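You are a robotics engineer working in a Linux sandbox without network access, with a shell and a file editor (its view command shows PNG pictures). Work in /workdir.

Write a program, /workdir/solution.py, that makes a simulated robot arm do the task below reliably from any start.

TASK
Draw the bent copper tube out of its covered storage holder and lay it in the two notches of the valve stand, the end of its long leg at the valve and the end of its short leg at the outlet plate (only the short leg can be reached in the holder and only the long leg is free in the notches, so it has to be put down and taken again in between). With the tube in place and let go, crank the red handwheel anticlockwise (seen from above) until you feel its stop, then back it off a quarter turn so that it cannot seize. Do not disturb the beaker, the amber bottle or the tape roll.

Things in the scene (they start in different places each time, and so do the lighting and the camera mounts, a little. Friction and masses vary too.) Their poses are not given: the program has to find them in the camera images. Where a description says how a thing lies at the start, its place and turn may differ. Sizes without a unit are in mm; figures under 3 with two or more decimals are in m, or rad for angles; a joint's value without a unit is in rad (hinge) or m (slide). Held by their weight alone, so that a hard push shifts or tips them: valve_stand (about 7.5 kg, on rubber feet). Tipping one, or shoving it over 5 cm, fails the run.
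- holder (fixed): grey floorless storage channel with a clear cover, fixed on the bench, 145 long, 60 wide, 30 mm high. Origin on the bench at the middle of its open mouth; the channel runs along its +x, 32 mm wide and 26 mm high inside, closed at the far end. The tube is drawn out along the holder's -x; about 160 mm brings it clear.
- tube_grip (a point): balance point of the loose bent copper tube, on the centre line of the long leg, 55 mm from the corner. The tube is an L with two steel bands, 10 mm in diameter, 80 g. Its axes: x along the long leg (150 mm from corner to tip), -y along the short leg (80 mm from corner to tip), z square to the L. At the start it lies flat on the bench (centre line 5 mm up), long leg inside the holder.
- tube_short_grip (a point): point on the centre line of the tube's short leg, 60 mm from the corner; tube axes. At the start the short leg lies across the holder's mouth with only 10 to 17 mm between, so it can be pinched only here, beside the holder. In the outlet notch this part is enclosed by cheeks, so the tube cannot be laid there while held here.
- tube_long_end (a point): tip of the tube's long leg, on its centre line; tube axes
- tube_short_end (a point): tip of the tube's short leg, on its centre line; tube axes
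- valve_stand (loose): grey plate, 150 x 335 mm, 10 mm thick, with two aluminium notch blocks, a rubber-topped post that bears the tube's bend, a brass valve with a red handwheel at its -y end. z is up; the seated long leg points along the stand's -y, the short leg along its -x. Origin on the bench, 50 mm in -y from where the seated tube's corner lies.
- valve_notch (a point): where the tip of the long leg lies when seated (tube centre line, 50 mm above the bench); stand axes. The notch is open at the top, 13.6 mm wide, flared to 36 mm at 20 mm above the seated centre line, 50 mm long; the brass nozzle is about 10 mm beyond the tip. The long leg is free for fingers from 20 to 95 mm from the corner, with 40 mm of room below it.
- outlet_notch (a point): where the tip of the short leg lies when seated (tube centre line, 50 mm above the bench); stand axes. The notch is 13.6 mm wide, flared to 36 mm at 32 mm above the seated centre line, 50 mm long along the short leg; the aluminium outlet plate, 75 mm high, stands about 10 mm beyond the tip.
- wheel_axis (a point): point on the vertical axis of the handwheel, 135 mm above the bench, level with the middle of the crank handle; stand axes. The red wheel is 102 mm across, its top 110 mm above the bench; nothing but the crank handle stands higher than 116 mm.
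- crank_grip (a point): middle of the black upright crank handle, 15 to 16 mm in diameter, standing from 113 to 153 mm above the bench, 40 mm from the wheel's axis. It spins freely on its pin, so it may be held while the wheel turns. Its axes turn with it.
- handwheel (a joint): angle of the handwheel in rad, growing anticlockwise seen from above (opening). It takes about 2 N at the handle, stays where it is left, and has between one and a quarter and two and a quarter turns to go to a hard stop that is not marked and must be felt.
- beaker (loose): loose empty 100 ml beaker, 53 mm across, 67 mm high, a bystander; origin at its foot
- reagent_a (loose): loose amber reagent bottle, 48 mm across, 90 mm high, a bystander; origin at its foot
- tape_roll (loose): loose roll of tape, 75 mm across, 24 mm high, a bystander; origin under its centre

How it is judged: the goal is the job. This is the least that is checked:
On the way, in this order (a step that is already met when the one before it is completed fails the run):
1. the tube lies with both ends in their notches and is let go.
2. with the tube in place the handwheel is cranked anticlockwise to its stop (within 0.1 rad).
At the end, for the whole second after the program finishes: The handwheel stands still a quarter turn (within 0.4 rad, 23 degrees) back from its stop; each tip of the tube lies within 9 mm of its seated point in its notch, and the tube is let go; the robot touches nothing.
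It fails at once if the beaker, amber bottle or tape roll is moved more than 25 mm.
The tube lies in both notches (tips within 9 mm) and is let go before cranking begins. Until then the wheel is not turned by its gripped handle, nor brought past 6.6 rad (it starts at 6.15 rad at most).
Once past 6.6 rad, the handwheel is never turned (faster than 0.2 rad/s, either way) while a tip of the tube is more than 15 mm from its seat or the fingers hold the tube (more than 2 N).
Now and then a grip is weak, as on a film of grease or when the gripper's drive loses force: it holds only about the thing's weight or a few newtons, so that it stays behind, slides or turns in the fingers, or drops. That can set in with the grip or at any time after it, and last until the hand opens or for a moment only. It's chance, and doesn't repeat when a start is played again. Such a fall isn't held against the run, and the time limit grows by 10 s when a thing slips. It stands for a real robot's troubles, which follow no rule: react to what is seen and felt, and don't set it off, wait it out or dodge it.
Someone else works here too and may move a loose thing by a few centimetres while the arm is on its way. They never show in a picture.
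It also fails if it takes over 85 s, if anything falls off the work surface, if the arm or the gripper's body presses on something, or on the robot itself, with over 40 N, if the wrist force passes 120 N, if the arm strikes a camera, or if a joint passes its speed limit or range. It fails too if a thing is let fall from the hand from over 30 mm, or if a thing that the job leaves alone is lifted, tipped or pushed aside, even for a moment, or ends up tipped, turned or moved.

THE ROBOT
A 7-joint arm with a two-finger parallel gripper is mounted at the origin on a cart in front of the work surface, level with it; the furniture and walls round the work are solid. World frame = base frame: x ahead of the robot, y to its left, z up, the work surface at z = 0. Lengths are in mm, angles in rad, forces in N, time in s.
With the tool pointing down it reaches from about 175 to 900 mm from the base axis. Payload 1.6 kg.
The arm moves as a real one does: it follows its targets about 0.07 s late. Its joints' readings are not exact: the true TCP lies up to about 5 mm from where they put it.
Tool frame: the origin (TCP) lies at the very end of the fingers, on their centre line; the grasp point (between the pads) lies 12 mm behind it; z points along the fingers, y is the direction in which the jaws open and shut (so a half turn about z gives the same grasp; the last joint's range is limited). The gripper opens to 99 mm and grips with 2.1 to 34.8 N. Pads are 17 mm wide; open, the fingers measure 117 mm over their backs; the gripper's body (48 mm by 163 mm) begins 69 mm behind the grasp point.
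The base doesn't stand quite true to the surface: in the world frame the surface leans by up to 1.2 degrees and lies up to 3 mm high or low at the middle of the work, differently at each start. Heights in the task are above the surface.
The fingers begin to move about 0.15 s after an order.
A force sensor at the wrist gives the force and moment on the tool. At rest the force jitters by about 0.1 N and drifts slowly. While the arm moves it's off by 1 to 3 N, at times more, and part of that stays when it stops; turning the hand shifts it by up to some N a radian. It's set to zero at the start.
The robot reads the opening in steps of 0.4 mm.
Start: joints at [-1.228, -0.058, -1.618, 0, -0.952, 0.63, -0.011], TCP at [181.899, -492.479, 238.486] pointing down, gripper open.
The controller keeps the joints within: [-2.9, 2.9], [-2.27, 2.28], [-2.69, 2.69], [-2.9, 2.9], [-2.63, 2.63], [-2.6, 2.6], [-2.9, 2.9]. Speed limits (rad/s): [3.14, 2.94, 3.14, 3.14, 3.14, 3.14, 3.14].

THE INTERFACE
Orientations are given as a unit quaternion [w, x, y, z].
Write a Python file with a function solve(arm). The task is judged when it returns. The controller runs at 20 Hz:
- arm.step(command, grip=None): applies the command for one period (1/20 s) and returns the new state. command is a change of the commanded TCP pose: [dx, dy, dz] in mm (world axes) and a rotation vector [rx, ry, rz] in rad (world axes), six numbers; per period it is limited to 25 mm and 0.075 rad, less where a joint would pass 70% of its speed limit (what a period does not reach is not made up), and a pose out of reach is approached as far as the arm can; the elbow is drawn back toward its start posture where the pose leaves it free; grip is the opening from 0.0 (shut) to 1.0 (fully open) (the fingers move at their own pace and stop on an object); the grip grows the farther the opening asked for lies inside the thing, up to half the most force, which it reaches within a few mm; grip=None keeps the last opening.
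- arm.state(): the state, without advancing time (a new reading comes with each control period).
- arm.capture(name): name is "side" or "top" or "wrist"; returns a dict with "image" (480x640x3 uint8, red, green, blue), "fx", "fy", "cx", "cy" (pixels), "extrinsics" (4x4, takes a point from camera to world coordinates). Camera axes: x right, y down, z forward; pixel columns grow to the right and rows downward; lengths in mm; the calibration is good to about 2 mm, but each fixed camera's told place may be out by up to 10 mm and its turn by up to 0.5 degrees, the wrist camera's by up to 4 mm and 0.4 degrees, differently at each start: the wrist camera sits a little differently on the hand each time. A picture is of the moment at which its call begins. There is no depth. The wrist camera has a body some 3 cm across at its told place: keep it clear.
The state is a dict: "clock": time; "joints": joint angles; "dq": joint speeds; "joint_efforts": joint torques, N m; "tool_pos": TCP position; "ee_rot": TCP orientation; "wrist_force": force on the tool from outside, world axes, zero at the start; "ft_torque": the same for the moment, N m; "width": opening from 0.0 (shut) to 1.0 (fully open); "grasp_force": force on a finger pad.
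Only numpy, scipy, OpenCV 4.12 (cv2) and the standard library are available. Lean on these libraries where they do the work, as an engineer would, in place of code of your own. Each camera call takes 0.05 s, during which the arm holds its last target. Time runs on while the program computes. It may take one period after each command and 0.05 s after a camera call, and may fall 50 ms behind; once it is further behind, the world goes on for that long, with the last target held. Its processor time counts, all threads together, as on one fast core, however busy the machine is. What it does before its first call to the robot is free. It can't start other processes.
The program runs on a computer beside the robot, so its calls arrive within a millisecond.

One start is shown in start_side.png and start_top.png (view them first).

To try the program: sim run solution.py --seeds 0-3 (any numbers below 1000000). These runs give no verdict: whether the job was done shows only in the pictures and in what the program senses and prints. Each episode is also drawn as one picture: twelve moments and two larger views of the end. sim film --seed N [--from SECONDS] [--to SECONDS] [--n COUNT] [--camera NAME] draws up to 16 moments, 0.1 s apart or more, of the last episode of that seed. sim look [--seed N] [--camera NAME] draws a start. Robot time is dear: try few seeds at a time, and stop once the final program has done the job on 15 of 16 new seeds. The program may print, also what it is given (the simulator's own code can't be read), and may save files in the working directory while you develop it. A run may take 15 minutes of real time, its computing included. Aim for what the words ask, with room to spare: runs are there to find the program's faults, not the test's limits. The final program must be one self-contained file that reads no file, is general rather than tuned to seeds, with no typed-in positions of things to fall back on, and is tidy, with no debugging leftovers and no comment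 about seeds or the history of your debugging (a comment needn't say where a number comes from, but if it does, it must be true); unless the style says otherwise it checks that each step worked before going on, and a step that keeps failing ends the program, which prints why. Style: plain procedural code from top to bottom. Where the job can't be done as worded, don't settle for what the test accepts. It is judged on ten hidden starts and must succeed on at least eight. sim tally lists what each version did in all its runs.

View /workdir/start_side.png

View /workdir/start_top.png

```bash
cd /workdir; ls -la; sim --help; nproc; python3 -c "import matplotlib" 
```

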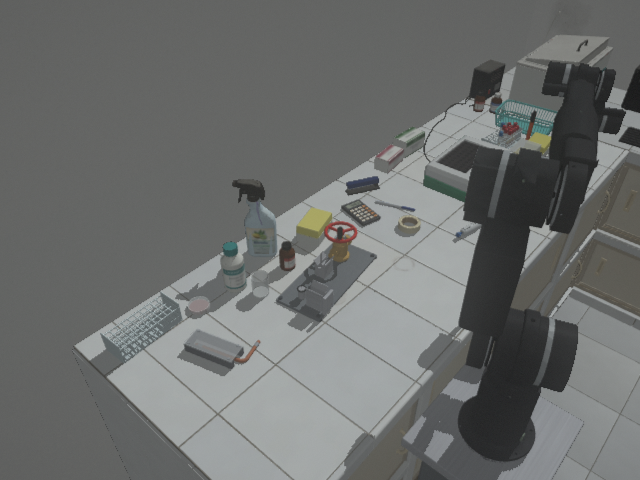

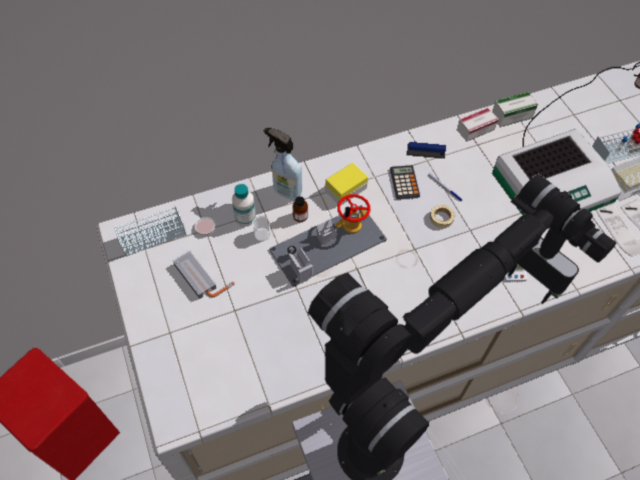

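```text
total 740
drwxr-xr-x  3 agent agent   4096 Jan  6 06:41 .
drwxr-xr-x 23 root  root    4096 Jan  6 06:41 ..
drwxr-xr-x  2 agent agent   4096 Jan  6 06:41 pics
-rw-r--r--  1 agent agent 377465 Jan  1  1970 start_side.png
-rw-r--r--  1 agent agent 360601 Jan  1  1970 start_top.png
usage: sim [-h] {run,look,film,tally} ...

positional arguments:
  {run,look,film,tally}

options:
  -h, --help            show this help message and exit
4
Traceback (most recent call last):
  File "<string>", line 1, in <module>
    import matplotlib
ModuleNotFoundError: No module named 'matplotlib'
```

```bash
cd /workdir; for c in run look film tally; do sim $c --help; done; ls pics; python3 -V; python3 -c "import numpy,scipy,cv2;print(numpy.__version__,scipy.__version__,cv2.__version__)"; for s in 1 2 3 4; do sim look --seed $s --camera top; done; ls pics
```

```text
usage: sim run [-h] [--seeds SEEDS] [--film] program

positional arguments:
  program

options:
  -h, --help     show this help message and exit
  --seeds SEEDS
  --film
usage: sim look [-h] [--seed SEED] [--camera CAMERA]

options:
  -h, --help       show this help message and exit
  --seed SEED
  --camera CAMERA
usage: sim film [-h] [--seed SEED] [--from START] [--to STOP] [--n N]
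                [--camera CAMERA]

options:
  -h, --help       show this help message and exit
  --seed SEED
  --from START
  --to STOP
  --n N
  --camera CAMERA
usage: sim tally [-h] [program]

positional arguments:
  program

options:
  -h, --help  show this help message and exit
Python 3.13.15
2.3.5 1.16.1 4.12.0
picture: /workdir/pics/look_1.png
picture: /workdir/pics/look_2.png
picture: /workdir/pics/look_3.png
picture: /workdir/pics/look_4.png
look_1.png
look_2.png
look_3.png
look_4.png
```

```bash
cd /workdir; python3 -c "
import cv2,numpy as np
I=[cv2.imread(f'pics/look_{i}.png') for i in (1,2,3,4)]
print(I[0].shape)
cv2.imwrite('m.png',np.vstack([np.hstack(I[:2]),np.hstack(I[2:])]))"
```

View /workdir/m.png

```text
(480, 640, 3)
```

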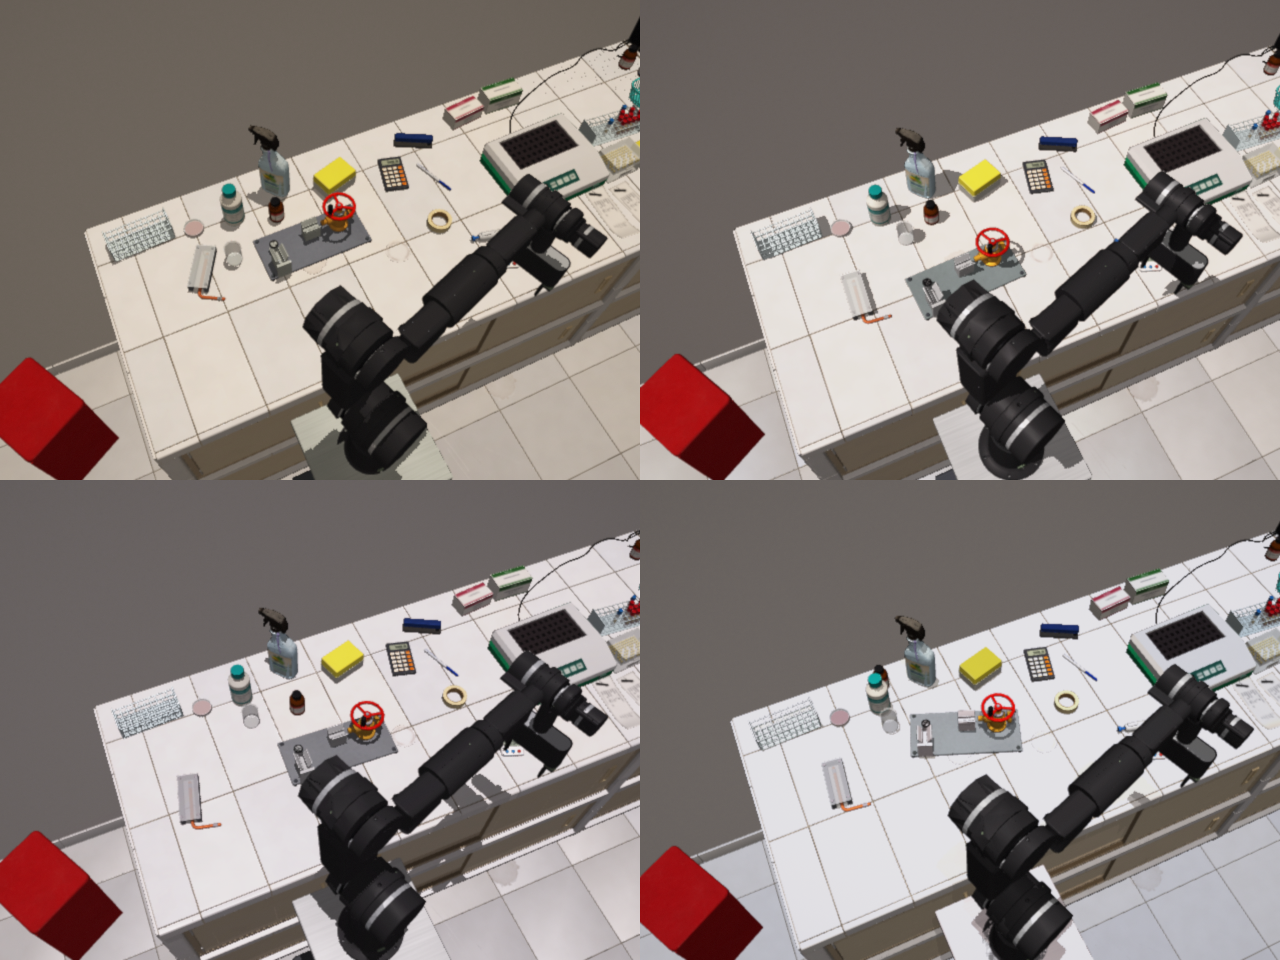

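```bash
cd /workdir; mkdir -p d; cat > p0.py <<'E'
import numpy as np, pickle, cv2
def solve(arm):
    np.set_printoptions(precision=3,suppress=True)
    s=arm.state(); print(s)
    out={}
    for n in ("top","side","wrist"):
        c=arm.capture(n); out[n]=c
        print(n,{k:v for k,v in c.items() if k!='image'})
    out['s']=s
    pickle.dump(out,open('d/p0.pkl','wb'))
    cv2.imwrite('d/w.png',out['wrist']['image'][...,::-1])
E
sim run p0.py --seeds 0
```

View /workdir/d/w.png

```text
seed 0: ran (1.45 s)
  peaks (forces smoothed over 0.04 s; joint_speed as a share of its limit): {'wrist_N': 0.02, 'joint_speed': 0.0}
  printed:
    {'clock': 0.0, 'joints': array([-1.228, -0.057, -1.618,  0.   , -0.952,  0.63 , -0.011]), 'dq': array([-0.003, -0.001, -0.003, -0.   ,  0.001,  0.005,  0.   ]), 'joint_efforts': array([ -0.119, -18.654,  22.405,  -0.572,   1.544,  -0.027,   0.005]), 'tool_pos': array([ 181.884, -492.381,  238.293]), 'ee_rot': array([-0.   ,  0.572,  0.82 ,  0.   ]), 'wrist_force': array([0., 0., 0.]), 'ft_torque': array([-0.002, -0.001, -0.003]), 'grasp_force': 0.0, 'width': 1.001271186440678}
    top {'fx': 653.4304742791696, 'fy': 653.4304742791696, 'cx': 311.78299889758057, 'cy': 240.16071289659362, 'extrinsics': array([[  -0.37 ,   -0.787,    0.493, -334.248],
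           [  -0.929,    0.317,   -0.191,  287.243],
           [  -0.006,   -0.529,   -0.849, 1718.482],
           [   0.   ,    0.   ,    0.   ,    1.   ]])}
    side {'fx': 546.0088007286059, 'fy': 546.0088007286059, 'cx': 323.65773708229665, 'cy': 253.7123748440751, 'extrinsics': array([[  -0.772,   -0.408,    0.488, -180.04 ],
           [  -0.636,    0.516,   -0.574,  798.575],
           [  -0.018,   -0.753,   -0.658, 1124.808],
           [   0.   ,    0.   ,    0.   ,    1.   ]])}
    wrist {'fx': 512.3562404108346, 'fy': 512.3562404108346, 'cx': 318.1873919862721, 'cy': 244.13187153357512, 'extrinsics': array([[  -0.938,   -0.331,   -0.103,  199.369],
           [  -0.347,    0.895,    0.28 , -570.507],
           [  -0.001,    0.298,   -0.955,  387.844],
           [   0.   ,    0.   ,    0.   ,    1.   ]])}
1 run
```

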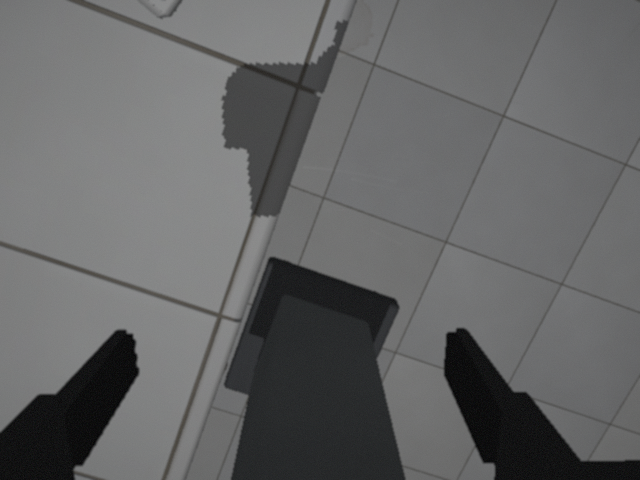

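```bash
cd /workdir; cat > t.py <<'E'
import pickle,numpy as np,cv2
o=pickle.load(open('d/p0.pkl','rb'));c=o['top']
def bp(c,u,v,z):
    T=c['extrinsics'];d=T[:3,:3]@[(u-c['cx'])/c['fx'],(v-c['cy'])/c['fy'],1];return (T[:3,3]+d*(z-T[2,3])/d[2]).round()
for n,u,v,z in [('corner',211,295,5),('short',233,284,5),('wheel',354,208,110),('post',292,250,45),('edge',143,400,0),('edge2',180,447,0),('edge3',500,330,0),('spray',287,190,0),('bottle',244,218,0),('beaker',262,236,0),('amber',300,217,0),('tape',442,217,0),('machine',500,190,0),('far',100,222,0)]: print(n,bp(c,u,v,z))
im=c['image'][...,::-1]
cv2.imwrite('m.png',cv2.resize(im[160:330,150:410],None,fx=5,fy=5,interpolation=cv2.INTER_CUBIC))
E
python3 t.py
```

View /workdir/m.png

```text
corner [596. 247.   5.]
short [607. 175.   5.]
wheel [ 659. -234.  110.]
post [629. -22.  45.]
edge [364. 510.   0.]
edge2 [206. 451.   0.]
edge3 [ 184. -485.    0.]
spray [874. -96.   0.]
bottle [822.  69.   0.]
beaker [737.  39.   0.]
amber [759. -97.   0.]
tape [ 591. -514.    0.]
machine [ 615. -737.    0.]
far [978. 497.   0.]
```

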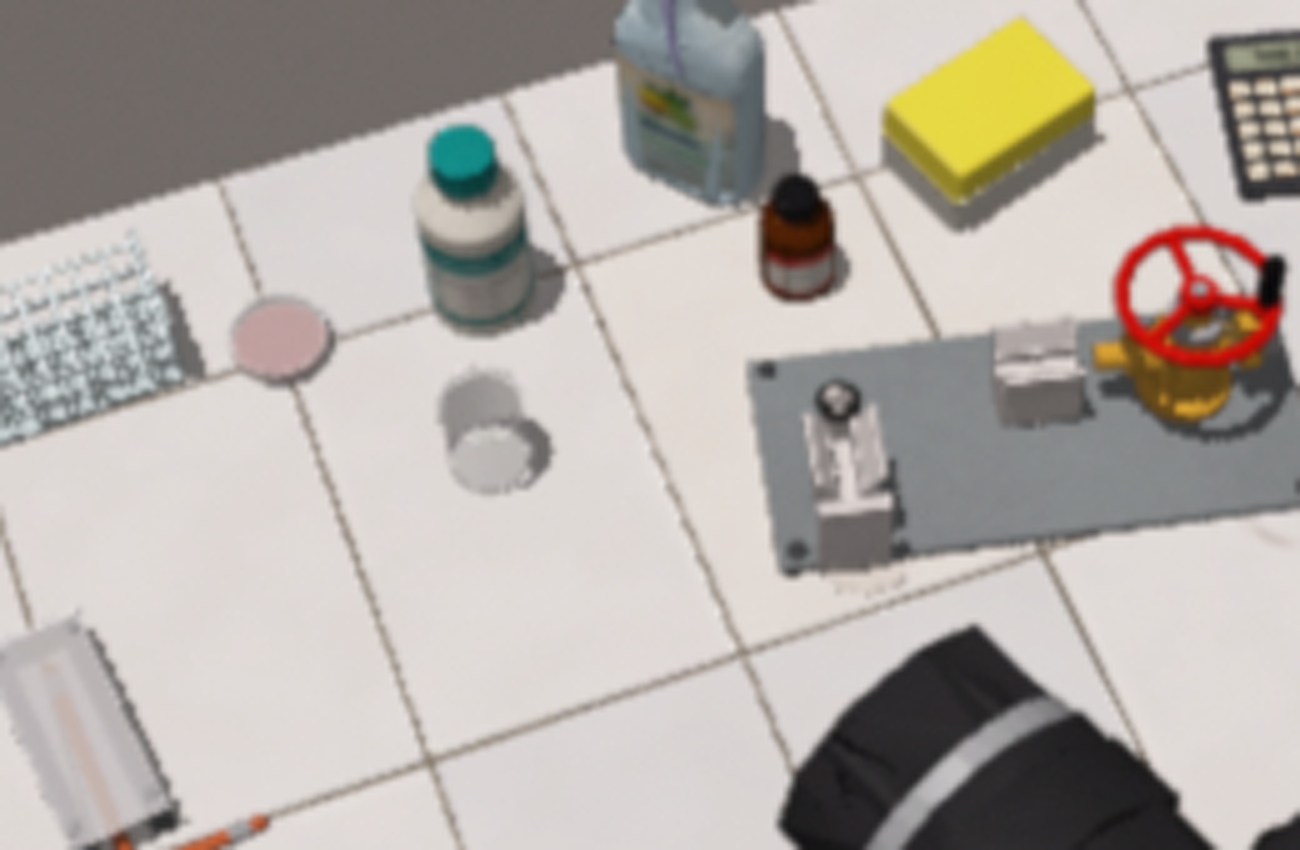

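```bash
cd /workdir; cat > p1.py <<'E'
import numpy as np, pickle, cv2, time
from scipy.spatial.transform import Rotation as Rot
def rot(s): w,x,y,z=s['ee_rot']; return Rot.from_quat([x,y,z,w])
def down(a): # camera on the side of heading a
    return Rot.from_matrix(np.array([[-np.cos(a),-np.sin(a),0],[-np.sin(a),np.cos(a),0],[0,0,-1]]).T)
def bp(c,u,v,z):
    T=c['extrinsics'];d=T[:3,:3]@[(u-c['cx'])/c['fx'],(v-c['cy'])/c['fy'],1];return (T[:3,3]+d*(z-T[2,3])/d[2])
def solve(arm):
    np.set_printoptions(precision=3,suppress=True,linewidth=150)
    out=[]
    s=arm.state(); P=s['tool_pos'].copy(); R=rot(s); x=R.as_matrix()[:,0]; A=np.arctan2(-x[1],-x[0])
    def go(p,a,v=350):
        nonlocal P,A,R
        p=np.array(p,float);n=int(max(np.linalg.norm(p-P)/v,abs(a-A)/0.95)*20*1.5)+3;p0=P.copy();a0=A
        for i in range(1,n+1):
            t=i/n;t=t*t*(3-2*t);q=p0+(p-p0)*t;b=a0+(a-a0)*t;r=down(b)
            arm.step(np.r_[q-P,(r*R.inv()).as_rotvec()]);P=q;R=r;A=b
        for i in range(6): s=arm.step(np.zeros(6))
        print(round(s['clock'],2),p,round(a,2),s['tool_pos']-p,(rot(s)*R.inv()).as_rotvec(),s['joints'],s['wrist_force'])
    def snap(n='wrist'):
        c=arm.capture(n);c['s']=arm.state();c['name']=n;out.append(c);return c
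    c=snap('top');snap('side')
    h=cv2.cvtColor(c['image'],cv2.COLOR_RGB2HSV)
    def find(m,z,box):
        n,l,st,ce=cv2.connectedComponentsWithStats(cv2.dilate(m.astype(np.uint8),np.ones((3,3))))
        b=[(st[i,4],tuple(bp(c,*ce[i],z))) for i in range(1,n)]
        b=[k for k in b if box[0]<k[1][0]<box[1] and box[2]<k[1][1]<box[3]]
        return np.array(max(b)[1])
    W=find(((h[...,0]<4)|(h[...,0]>174))&(h[...,1]>170)&(h[...,2]>90),110,(300,800,-450,0))
    U=find((h[...,0]>3)&(h[...,0]<16)&(h[...,1]>110)&(h[...,2]>90),5,(300,720,80,500))
    print(W,U)
    go([W[0]-50,W[1]+20,300],-1.57);snap()
    go([W[0]-20,W[1]+170,280],-1.57);snap()
    go([W[0]-20,W[1]+170,190],-1.57);snap()
    go([W[0]-20,W[1]+60,190],-1.57);snap()
    go([W[0]-60,W[1]+110,260],0);snap();snap('top')
    go([U[0]-20,U[1],200],0);snap();snap('top')
    go([U[0]-20,U[1],80],0);snap()
    go([U[0],U[1]-20,100],1.57);snap()
    for g in (0.5,0.0):
        for i in range(25): s=arm.step(np.zeros(6),g); print(round(s['width'],2),end=' ')
        snap()
    pickle.dump(out,open(f'd/p1_{int(U[0])}.pkl','wb'))
E
sim run p1.py --seeds 0-2; ls d
cat > sheet.py <<'E'
import sys,pickle,cv2,numpy as np
o=pickle.load(open(sys.argv[1],'rb'))
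I=[c['image'][...,::-1] for c in o if c['name']=='wrist']
if len(sys.argv)>2: I=[I[int(k)] for k in sys.argv[2:]]
while len(I)%3: I.append(I[0]*0)
cv2.imwrite('m.png',np.vstack([np.hstack(I[i:i+3]) for i in range(0,len(I),3)]))
E
python3 sheet.py $(ls -t d/p1_*|tail -1)
```

View /workdir/m.png

```text
seed 0: ran (19.05 s)
  peaks (forces smoothed over 0.04 s; joint_speed as a share of its limit): {'wrist_N': 1.39, 'joint_speed': 0.3}
  printed:
    [ 583.314 -312.283  110.   ] [518.309 353.678   5.   ]
    2.3 [ 533.314 -292.283  300.   ] -1.57 [-0.033  0.06   0.83 ] [-0.001 -0.001  0.   ] [-0.511  0.138 -1.311 -0.001 -0.906  0.786  1.059] [ 0.342  0.022 -0.142]
    3.45 [ 563.314 -142.283  280.   ] -1.57 [-0.258 -0.412 -0.017] [-0.001  0.    -0.001] [-0.258  0.073 -1.416 -0.001 -0.921  0.732  1.313] [ 0.413 -0.174 -0.015]
    4.3 [ 563.314 -142.283  190.   ] -1.57 [ 0.734 -0.834  1.622] [-0.001 -0.003 -0.001] [-0.258  0.107 -1.549 -0.001 -0.869  0.614  1.313] [ 0.542 -0.095  0.044]
    5.25 [ 563.314 -252.283  190.   ] -1.57 [0.433 0.102 1.293] [-0.001 -0.002  0.001] [-0.43   0.197 -1.454 -0.001 -0.84   0.648  1.139] [ 0.447 -0.415  0.162]
    8.2 [ 523.314 -202.283  260.   ] 0 [ 0.028 -0.124  0.389] [-0.    -0.001  0.   ] [-0.38   0.027 -1.498 -0.    -0.93   0.686 -0.38 ] [-1.542 -0.71  -0.04 ]
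    11.1 [498.309 353.678 200.   ] 0 [-0.2    0.039  0.709] [ 0.001 -0.001 -0.   ] [ 0.608  0.176 -1.459  0.    -0.852  0.654  0.608] [-1.678 -0.815  0.025]
    12.15 [498.309 353.678  80.   ] 0 [0.894 0.431 1.892] [ 0.002 -0.003 -0.   ] [ 0.608  0.27  -1.585 -0.    -0.767  0.516  0.608] [-1.451 -0.669  0.158]
    15.1 [518.309 333.678 100.   ] 1.57 [ 0.091 -0.164  0.103] [ 0. -0.  0.] [ 0.562  0.266 -1.553  0.    -0.782  0.541 -1.008] [-1.052 -2.754  0.061]
    1.0 1.0 1.0 0.94 0.83 0.71 0.58 0.53 0.51 0.5 0.5 0.5 0.5 0.5 0.5 0.5 0.5 0.5 0.5 0.5 0.5 0.5 0.5 0.5 0.5 0.5 0.5 0.5 0.44 0.33 0.21 0.08 0.03 0.01 0.0 0.0 0.0 0.0 0.0 0.0 0.0 0.0 0.0 0.0 0.0 0.0 0.0 0.0 0.0 0.0 
seed 1: ran (18.6 s)
  peaks (forces smoothed over 0.04 s; joint_speed as a share of its limit): {'wrist_N': 1.41, 'joint_speed': 0.3}
  printed:
    [ 634.926 -195.775  110.   ] [574.343 257.615   5.   ]
    2.75 [ 584.926 -175.775  300.   ] -1.57 [ 0.046 -0.179  1.008] [-0.001 -0.001  0.   ] [-0.301  0.145 -1.303 -0.001 -0.903  0.789  1.268] [-0.319 -0.111  0.009]
    3.9 [614.926 -25.775 280.   ] -1.57 [-0.018 -0.788  0.322] [-0.001  0.    -0.001] [-0.052  0.161 -1.326 -0.001 -0.889  0.766  1.519] [-0.455 -0.041 -0.092]
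    4.75 [614.926 -25.775 190.   ] -1.57 [ 1.1   -0.976  2.042] [-0.001 -0.003 -0.001] [-0.052  0.193 -1.457 -0.001 -0.84   0.648  1.519] [-0.276  0.034  0.101]
    5.7 [ 614.926 -135.775  190.   ] -1.57 [ 0.501 -0.098  0.926] [-0.001 -0.001  0.001] [-0.226  0.229 -1.419 -0.001 -0.83   0.662  1.343] [-0.409 -0.108 -0.059]
    8.65 [574.926 -85.775 260.   ] 0 [ 0.18  -0.359  0.671] [-0.    -0.002  0.   ] [-0.159  0.078 -1.447  0.    -0.911  0.704 -0.159] [ 0.384  1.172 -0.042]
    10.65 [554.343 257.615 200.   ] 0 [-0.047 -0.395  0.772] [ 0.    -0.001 -0.   ] [ 0.425  0.176 -1.458 -0.    -0.852  0.654  0.425] [0.498 1.191 0.11 ]
    11.7 [554.343 257.615  80.   ] 0 [ 1.115 -0.107  2.152] [ 0.001 -0.004 -0.   ] [ 0.425  0.27  -1.585 -0.    -0.767  0.516  0.425] [0.352 1.104 0.03 ]
    14.65 [574.343 237.615 100.   ] 1.57 [ 0.171 -0.397  0.438] [ 0.001 -0.     0.   ] [ 0.381  0.278 -1.539  0.001 -0.778  0.546 -1.189] [-0.984  1.848  0.01 ]
    1.0 1.0 1.0 0.94 0.83 0.71 0.58 0.53 0.51 0.5 0.5 0.5 0.5 0.5 0.5 0.5 0.5 0.5 0.5 0.5 0.5 0.5 0.5 0.5 0.5 0.5 0.5 0.5 0.44 0.33 0.21 0.08 0.03 0.01 0.0 0.0 0.0 0.0 0.0 0.0 0.0 0.0 0.0 0.0 0.0 0.0 0.0 0.0 0.0 0.0 
seed 2: ran (18.1 s)
  peaks (forces smoothed over 0.04 s; joint_speed as a share of its limit): {'wrist_N': 1.4, 'joint_speed': 0.3}; upsets: ['valve_stand was moved 19 mm at 4.1 s']
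  printed:
    [ 535.725 -187.842  110.   ] [499.351 216.903   5.   ]
    2.45 [ 485.725 -167.842  300.   ] -1.57 [-0.152 -0.038  0.382] [-0.001 -0.    -0.   ] [-0.344 -0.1   -1.538 -0.001 -0.998  0.705  1.226] [-0.143 -0.229  0.062]
    3.6 [515.725 -17.842 280.   ] -1.57 [-0.152 -0.581  0.141] [-0.001  0.    -0.001] [-0.046 -0.091 -1.569 -0.001 -0.985  0.68   1.524] [-0.039 -0.273  0.19 ]
    4.45 [515.725 -17.842 190.   ] -1.57 [ 1.038 -0.718  1.729] [-0.001 -0.003 -0.001] [-0.047 -0.058 -1.708 -0.001 -0.928  0.561  1.524] [ 0.067 -0.049  0.206]
    5.4 [ 515.725 -127.842  190.   ] -1.57 [0.44  0.226 0.857] [-0.001 -0.001  0.001] [-0.253 -0.019 -1.673 -0.001 -0.914  0.572  1.316] [-0.204 -0.034  0.124]
    8.35 [475.725 -77.842 260.   ] 0 [-0.019 -0.16   0.325] [-0.    -0.001  0.   ] [-0.175 -0.176 -1.679 -0.    -1.008  0.63  -0.175] [0.049 0.404 0.138]
    10.15 [479.351 216.903 200.   ] 0 [-0.091 -0.136  0.761] [ 0.001 -0.001 -0.   ] [ 0.413 -0.039 -1.673  0.    -0.925  0.581  0.414] [-0.027  0.303 -0.056]
    11.2 [479.351 216.903  80.   ] 0 [1.036 0.079 1.837] [ 0.001 -0.004 -0.   ] [ 0.413  0.062 -1.81  -0.    -0.826  0.439  0.414] [0.032 0.534 0.371]
    14.15 [499.351 196.903 100.   ] 1.57 [ 0.083 -0.157  0.248] [ 0.001 -0.     0.   ] [ 0.364  0.069 -1.765  0.    -0.836  0.47  -1.206] [-0.496  0.429 -0.047]
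    1.0 1.0 1.0 0.94 0.83 0.71 0.58 0.53 0.51 0.5 0.5 0.5 0.5 0.5 0.5 0.5 0.5 0.5 0.5 0.5 0.5 0.5 0.5 0.5 0.5 0.5 0.5 0.5 0.44 0.33 0.21 0.08 0.03 0.01 0.0 0.0 0.0 0.0 0.0 0.0 0.0 0.0 0.0 0.0 0.0 0.0 0.0 0.0 0.0 0.0 
seed 0 drawn, picture: /workdir/pics/film_4_0.png
seed 1 drawn, picture: /workdir/pics/film_4_1.png
seed 2 drawn, picture: /workdir/pics/film_4_2.png
3 run
p0.pkl
p1_499.pkl
p1_518.pkl
p1_574.pkl
w.png
```

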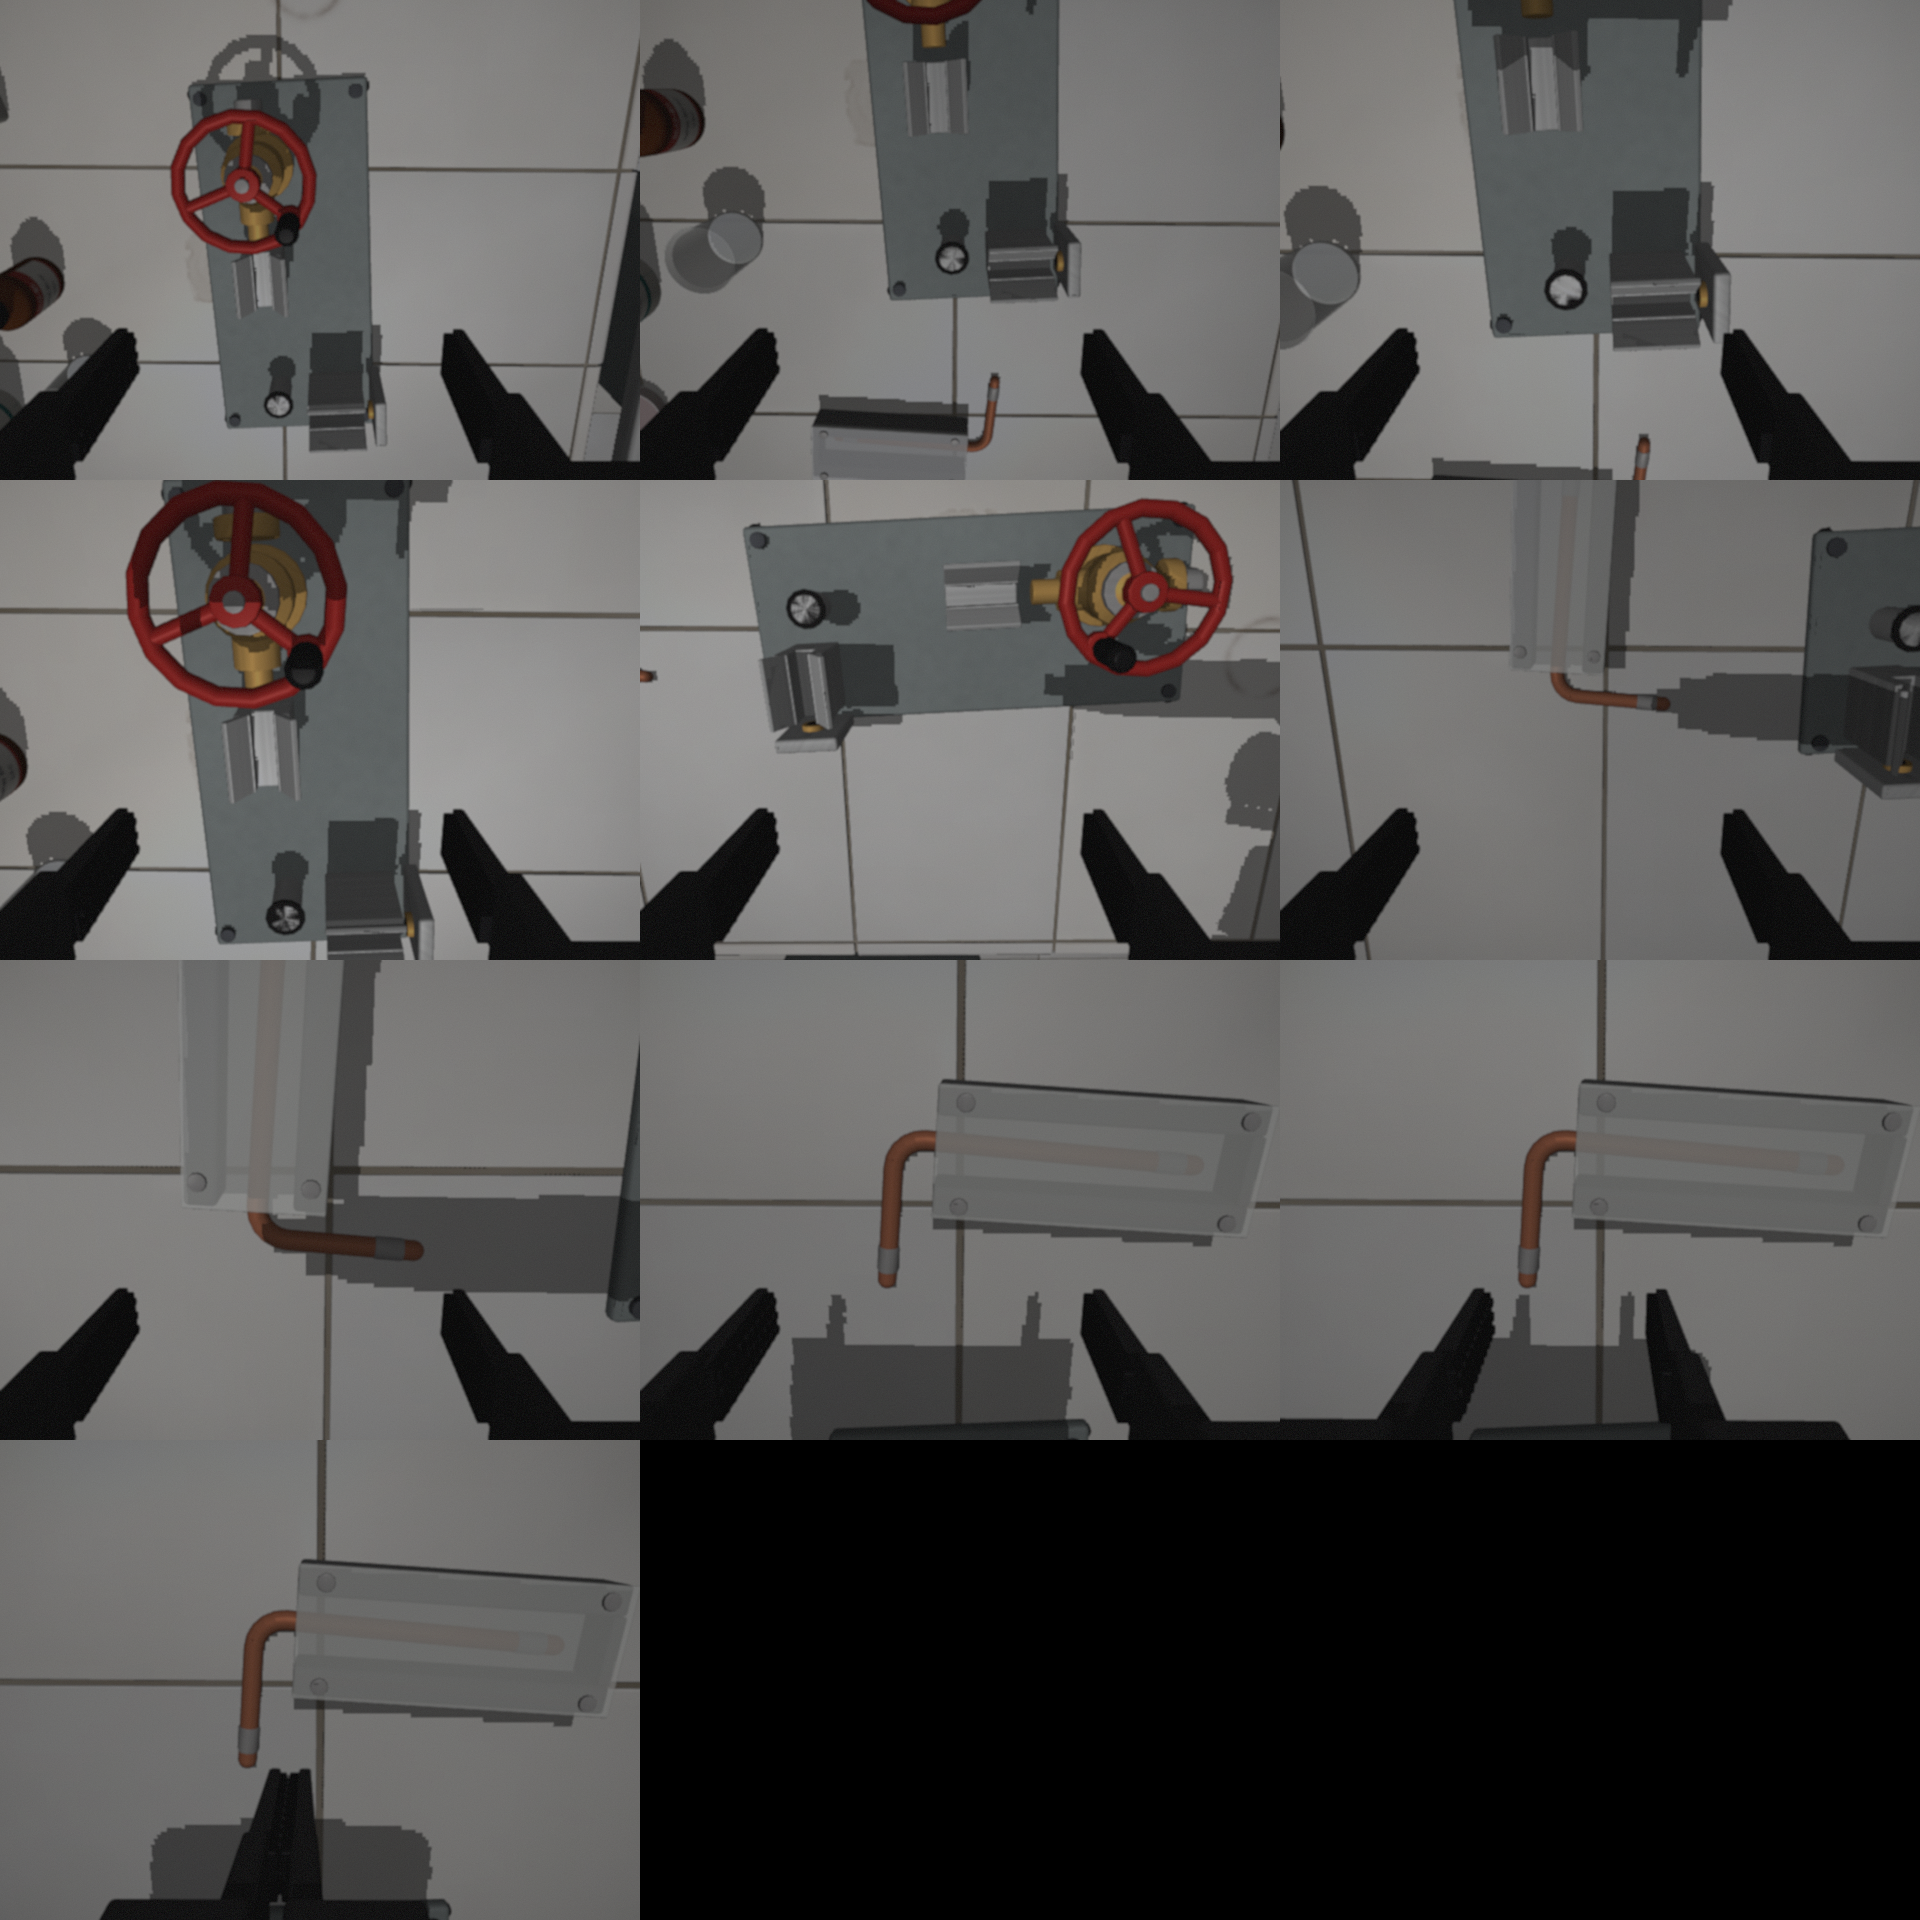

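```bash
cd /workdir; python3 -c "
import pickle,cv2,numpy as np
I=[]
for f in (518,574):
    o=[c['image'][...,::-1] for c in pickle.load(open(f'd/p1_{f}.pkl','rb')) if c['name']=='wrist']
    I+=[o[k] for k in (0,2,3,4,6,7)]
cv2.imwrite('m.png',np.vstack([np.hstack(I[i:i+3]) for i in range(0,len(I),3)]))
o=[c['image'][...,::-1] for c in pickle.load(open(f'd/p1_499.pkl','rb')) if c['name']=='wrist']
cv2.imwrite('m2.png',cv2.resize(cv2.convertScaleAbs(o[2][:380,140:480],alpha=1.7),None,fx=3.5,fy=3.5,interpolation=cv2.INTER_CUBIC))
"
```

View /workdir/m.png

View /workdir/m2.png

View /workdir/pics/film_4_2.png

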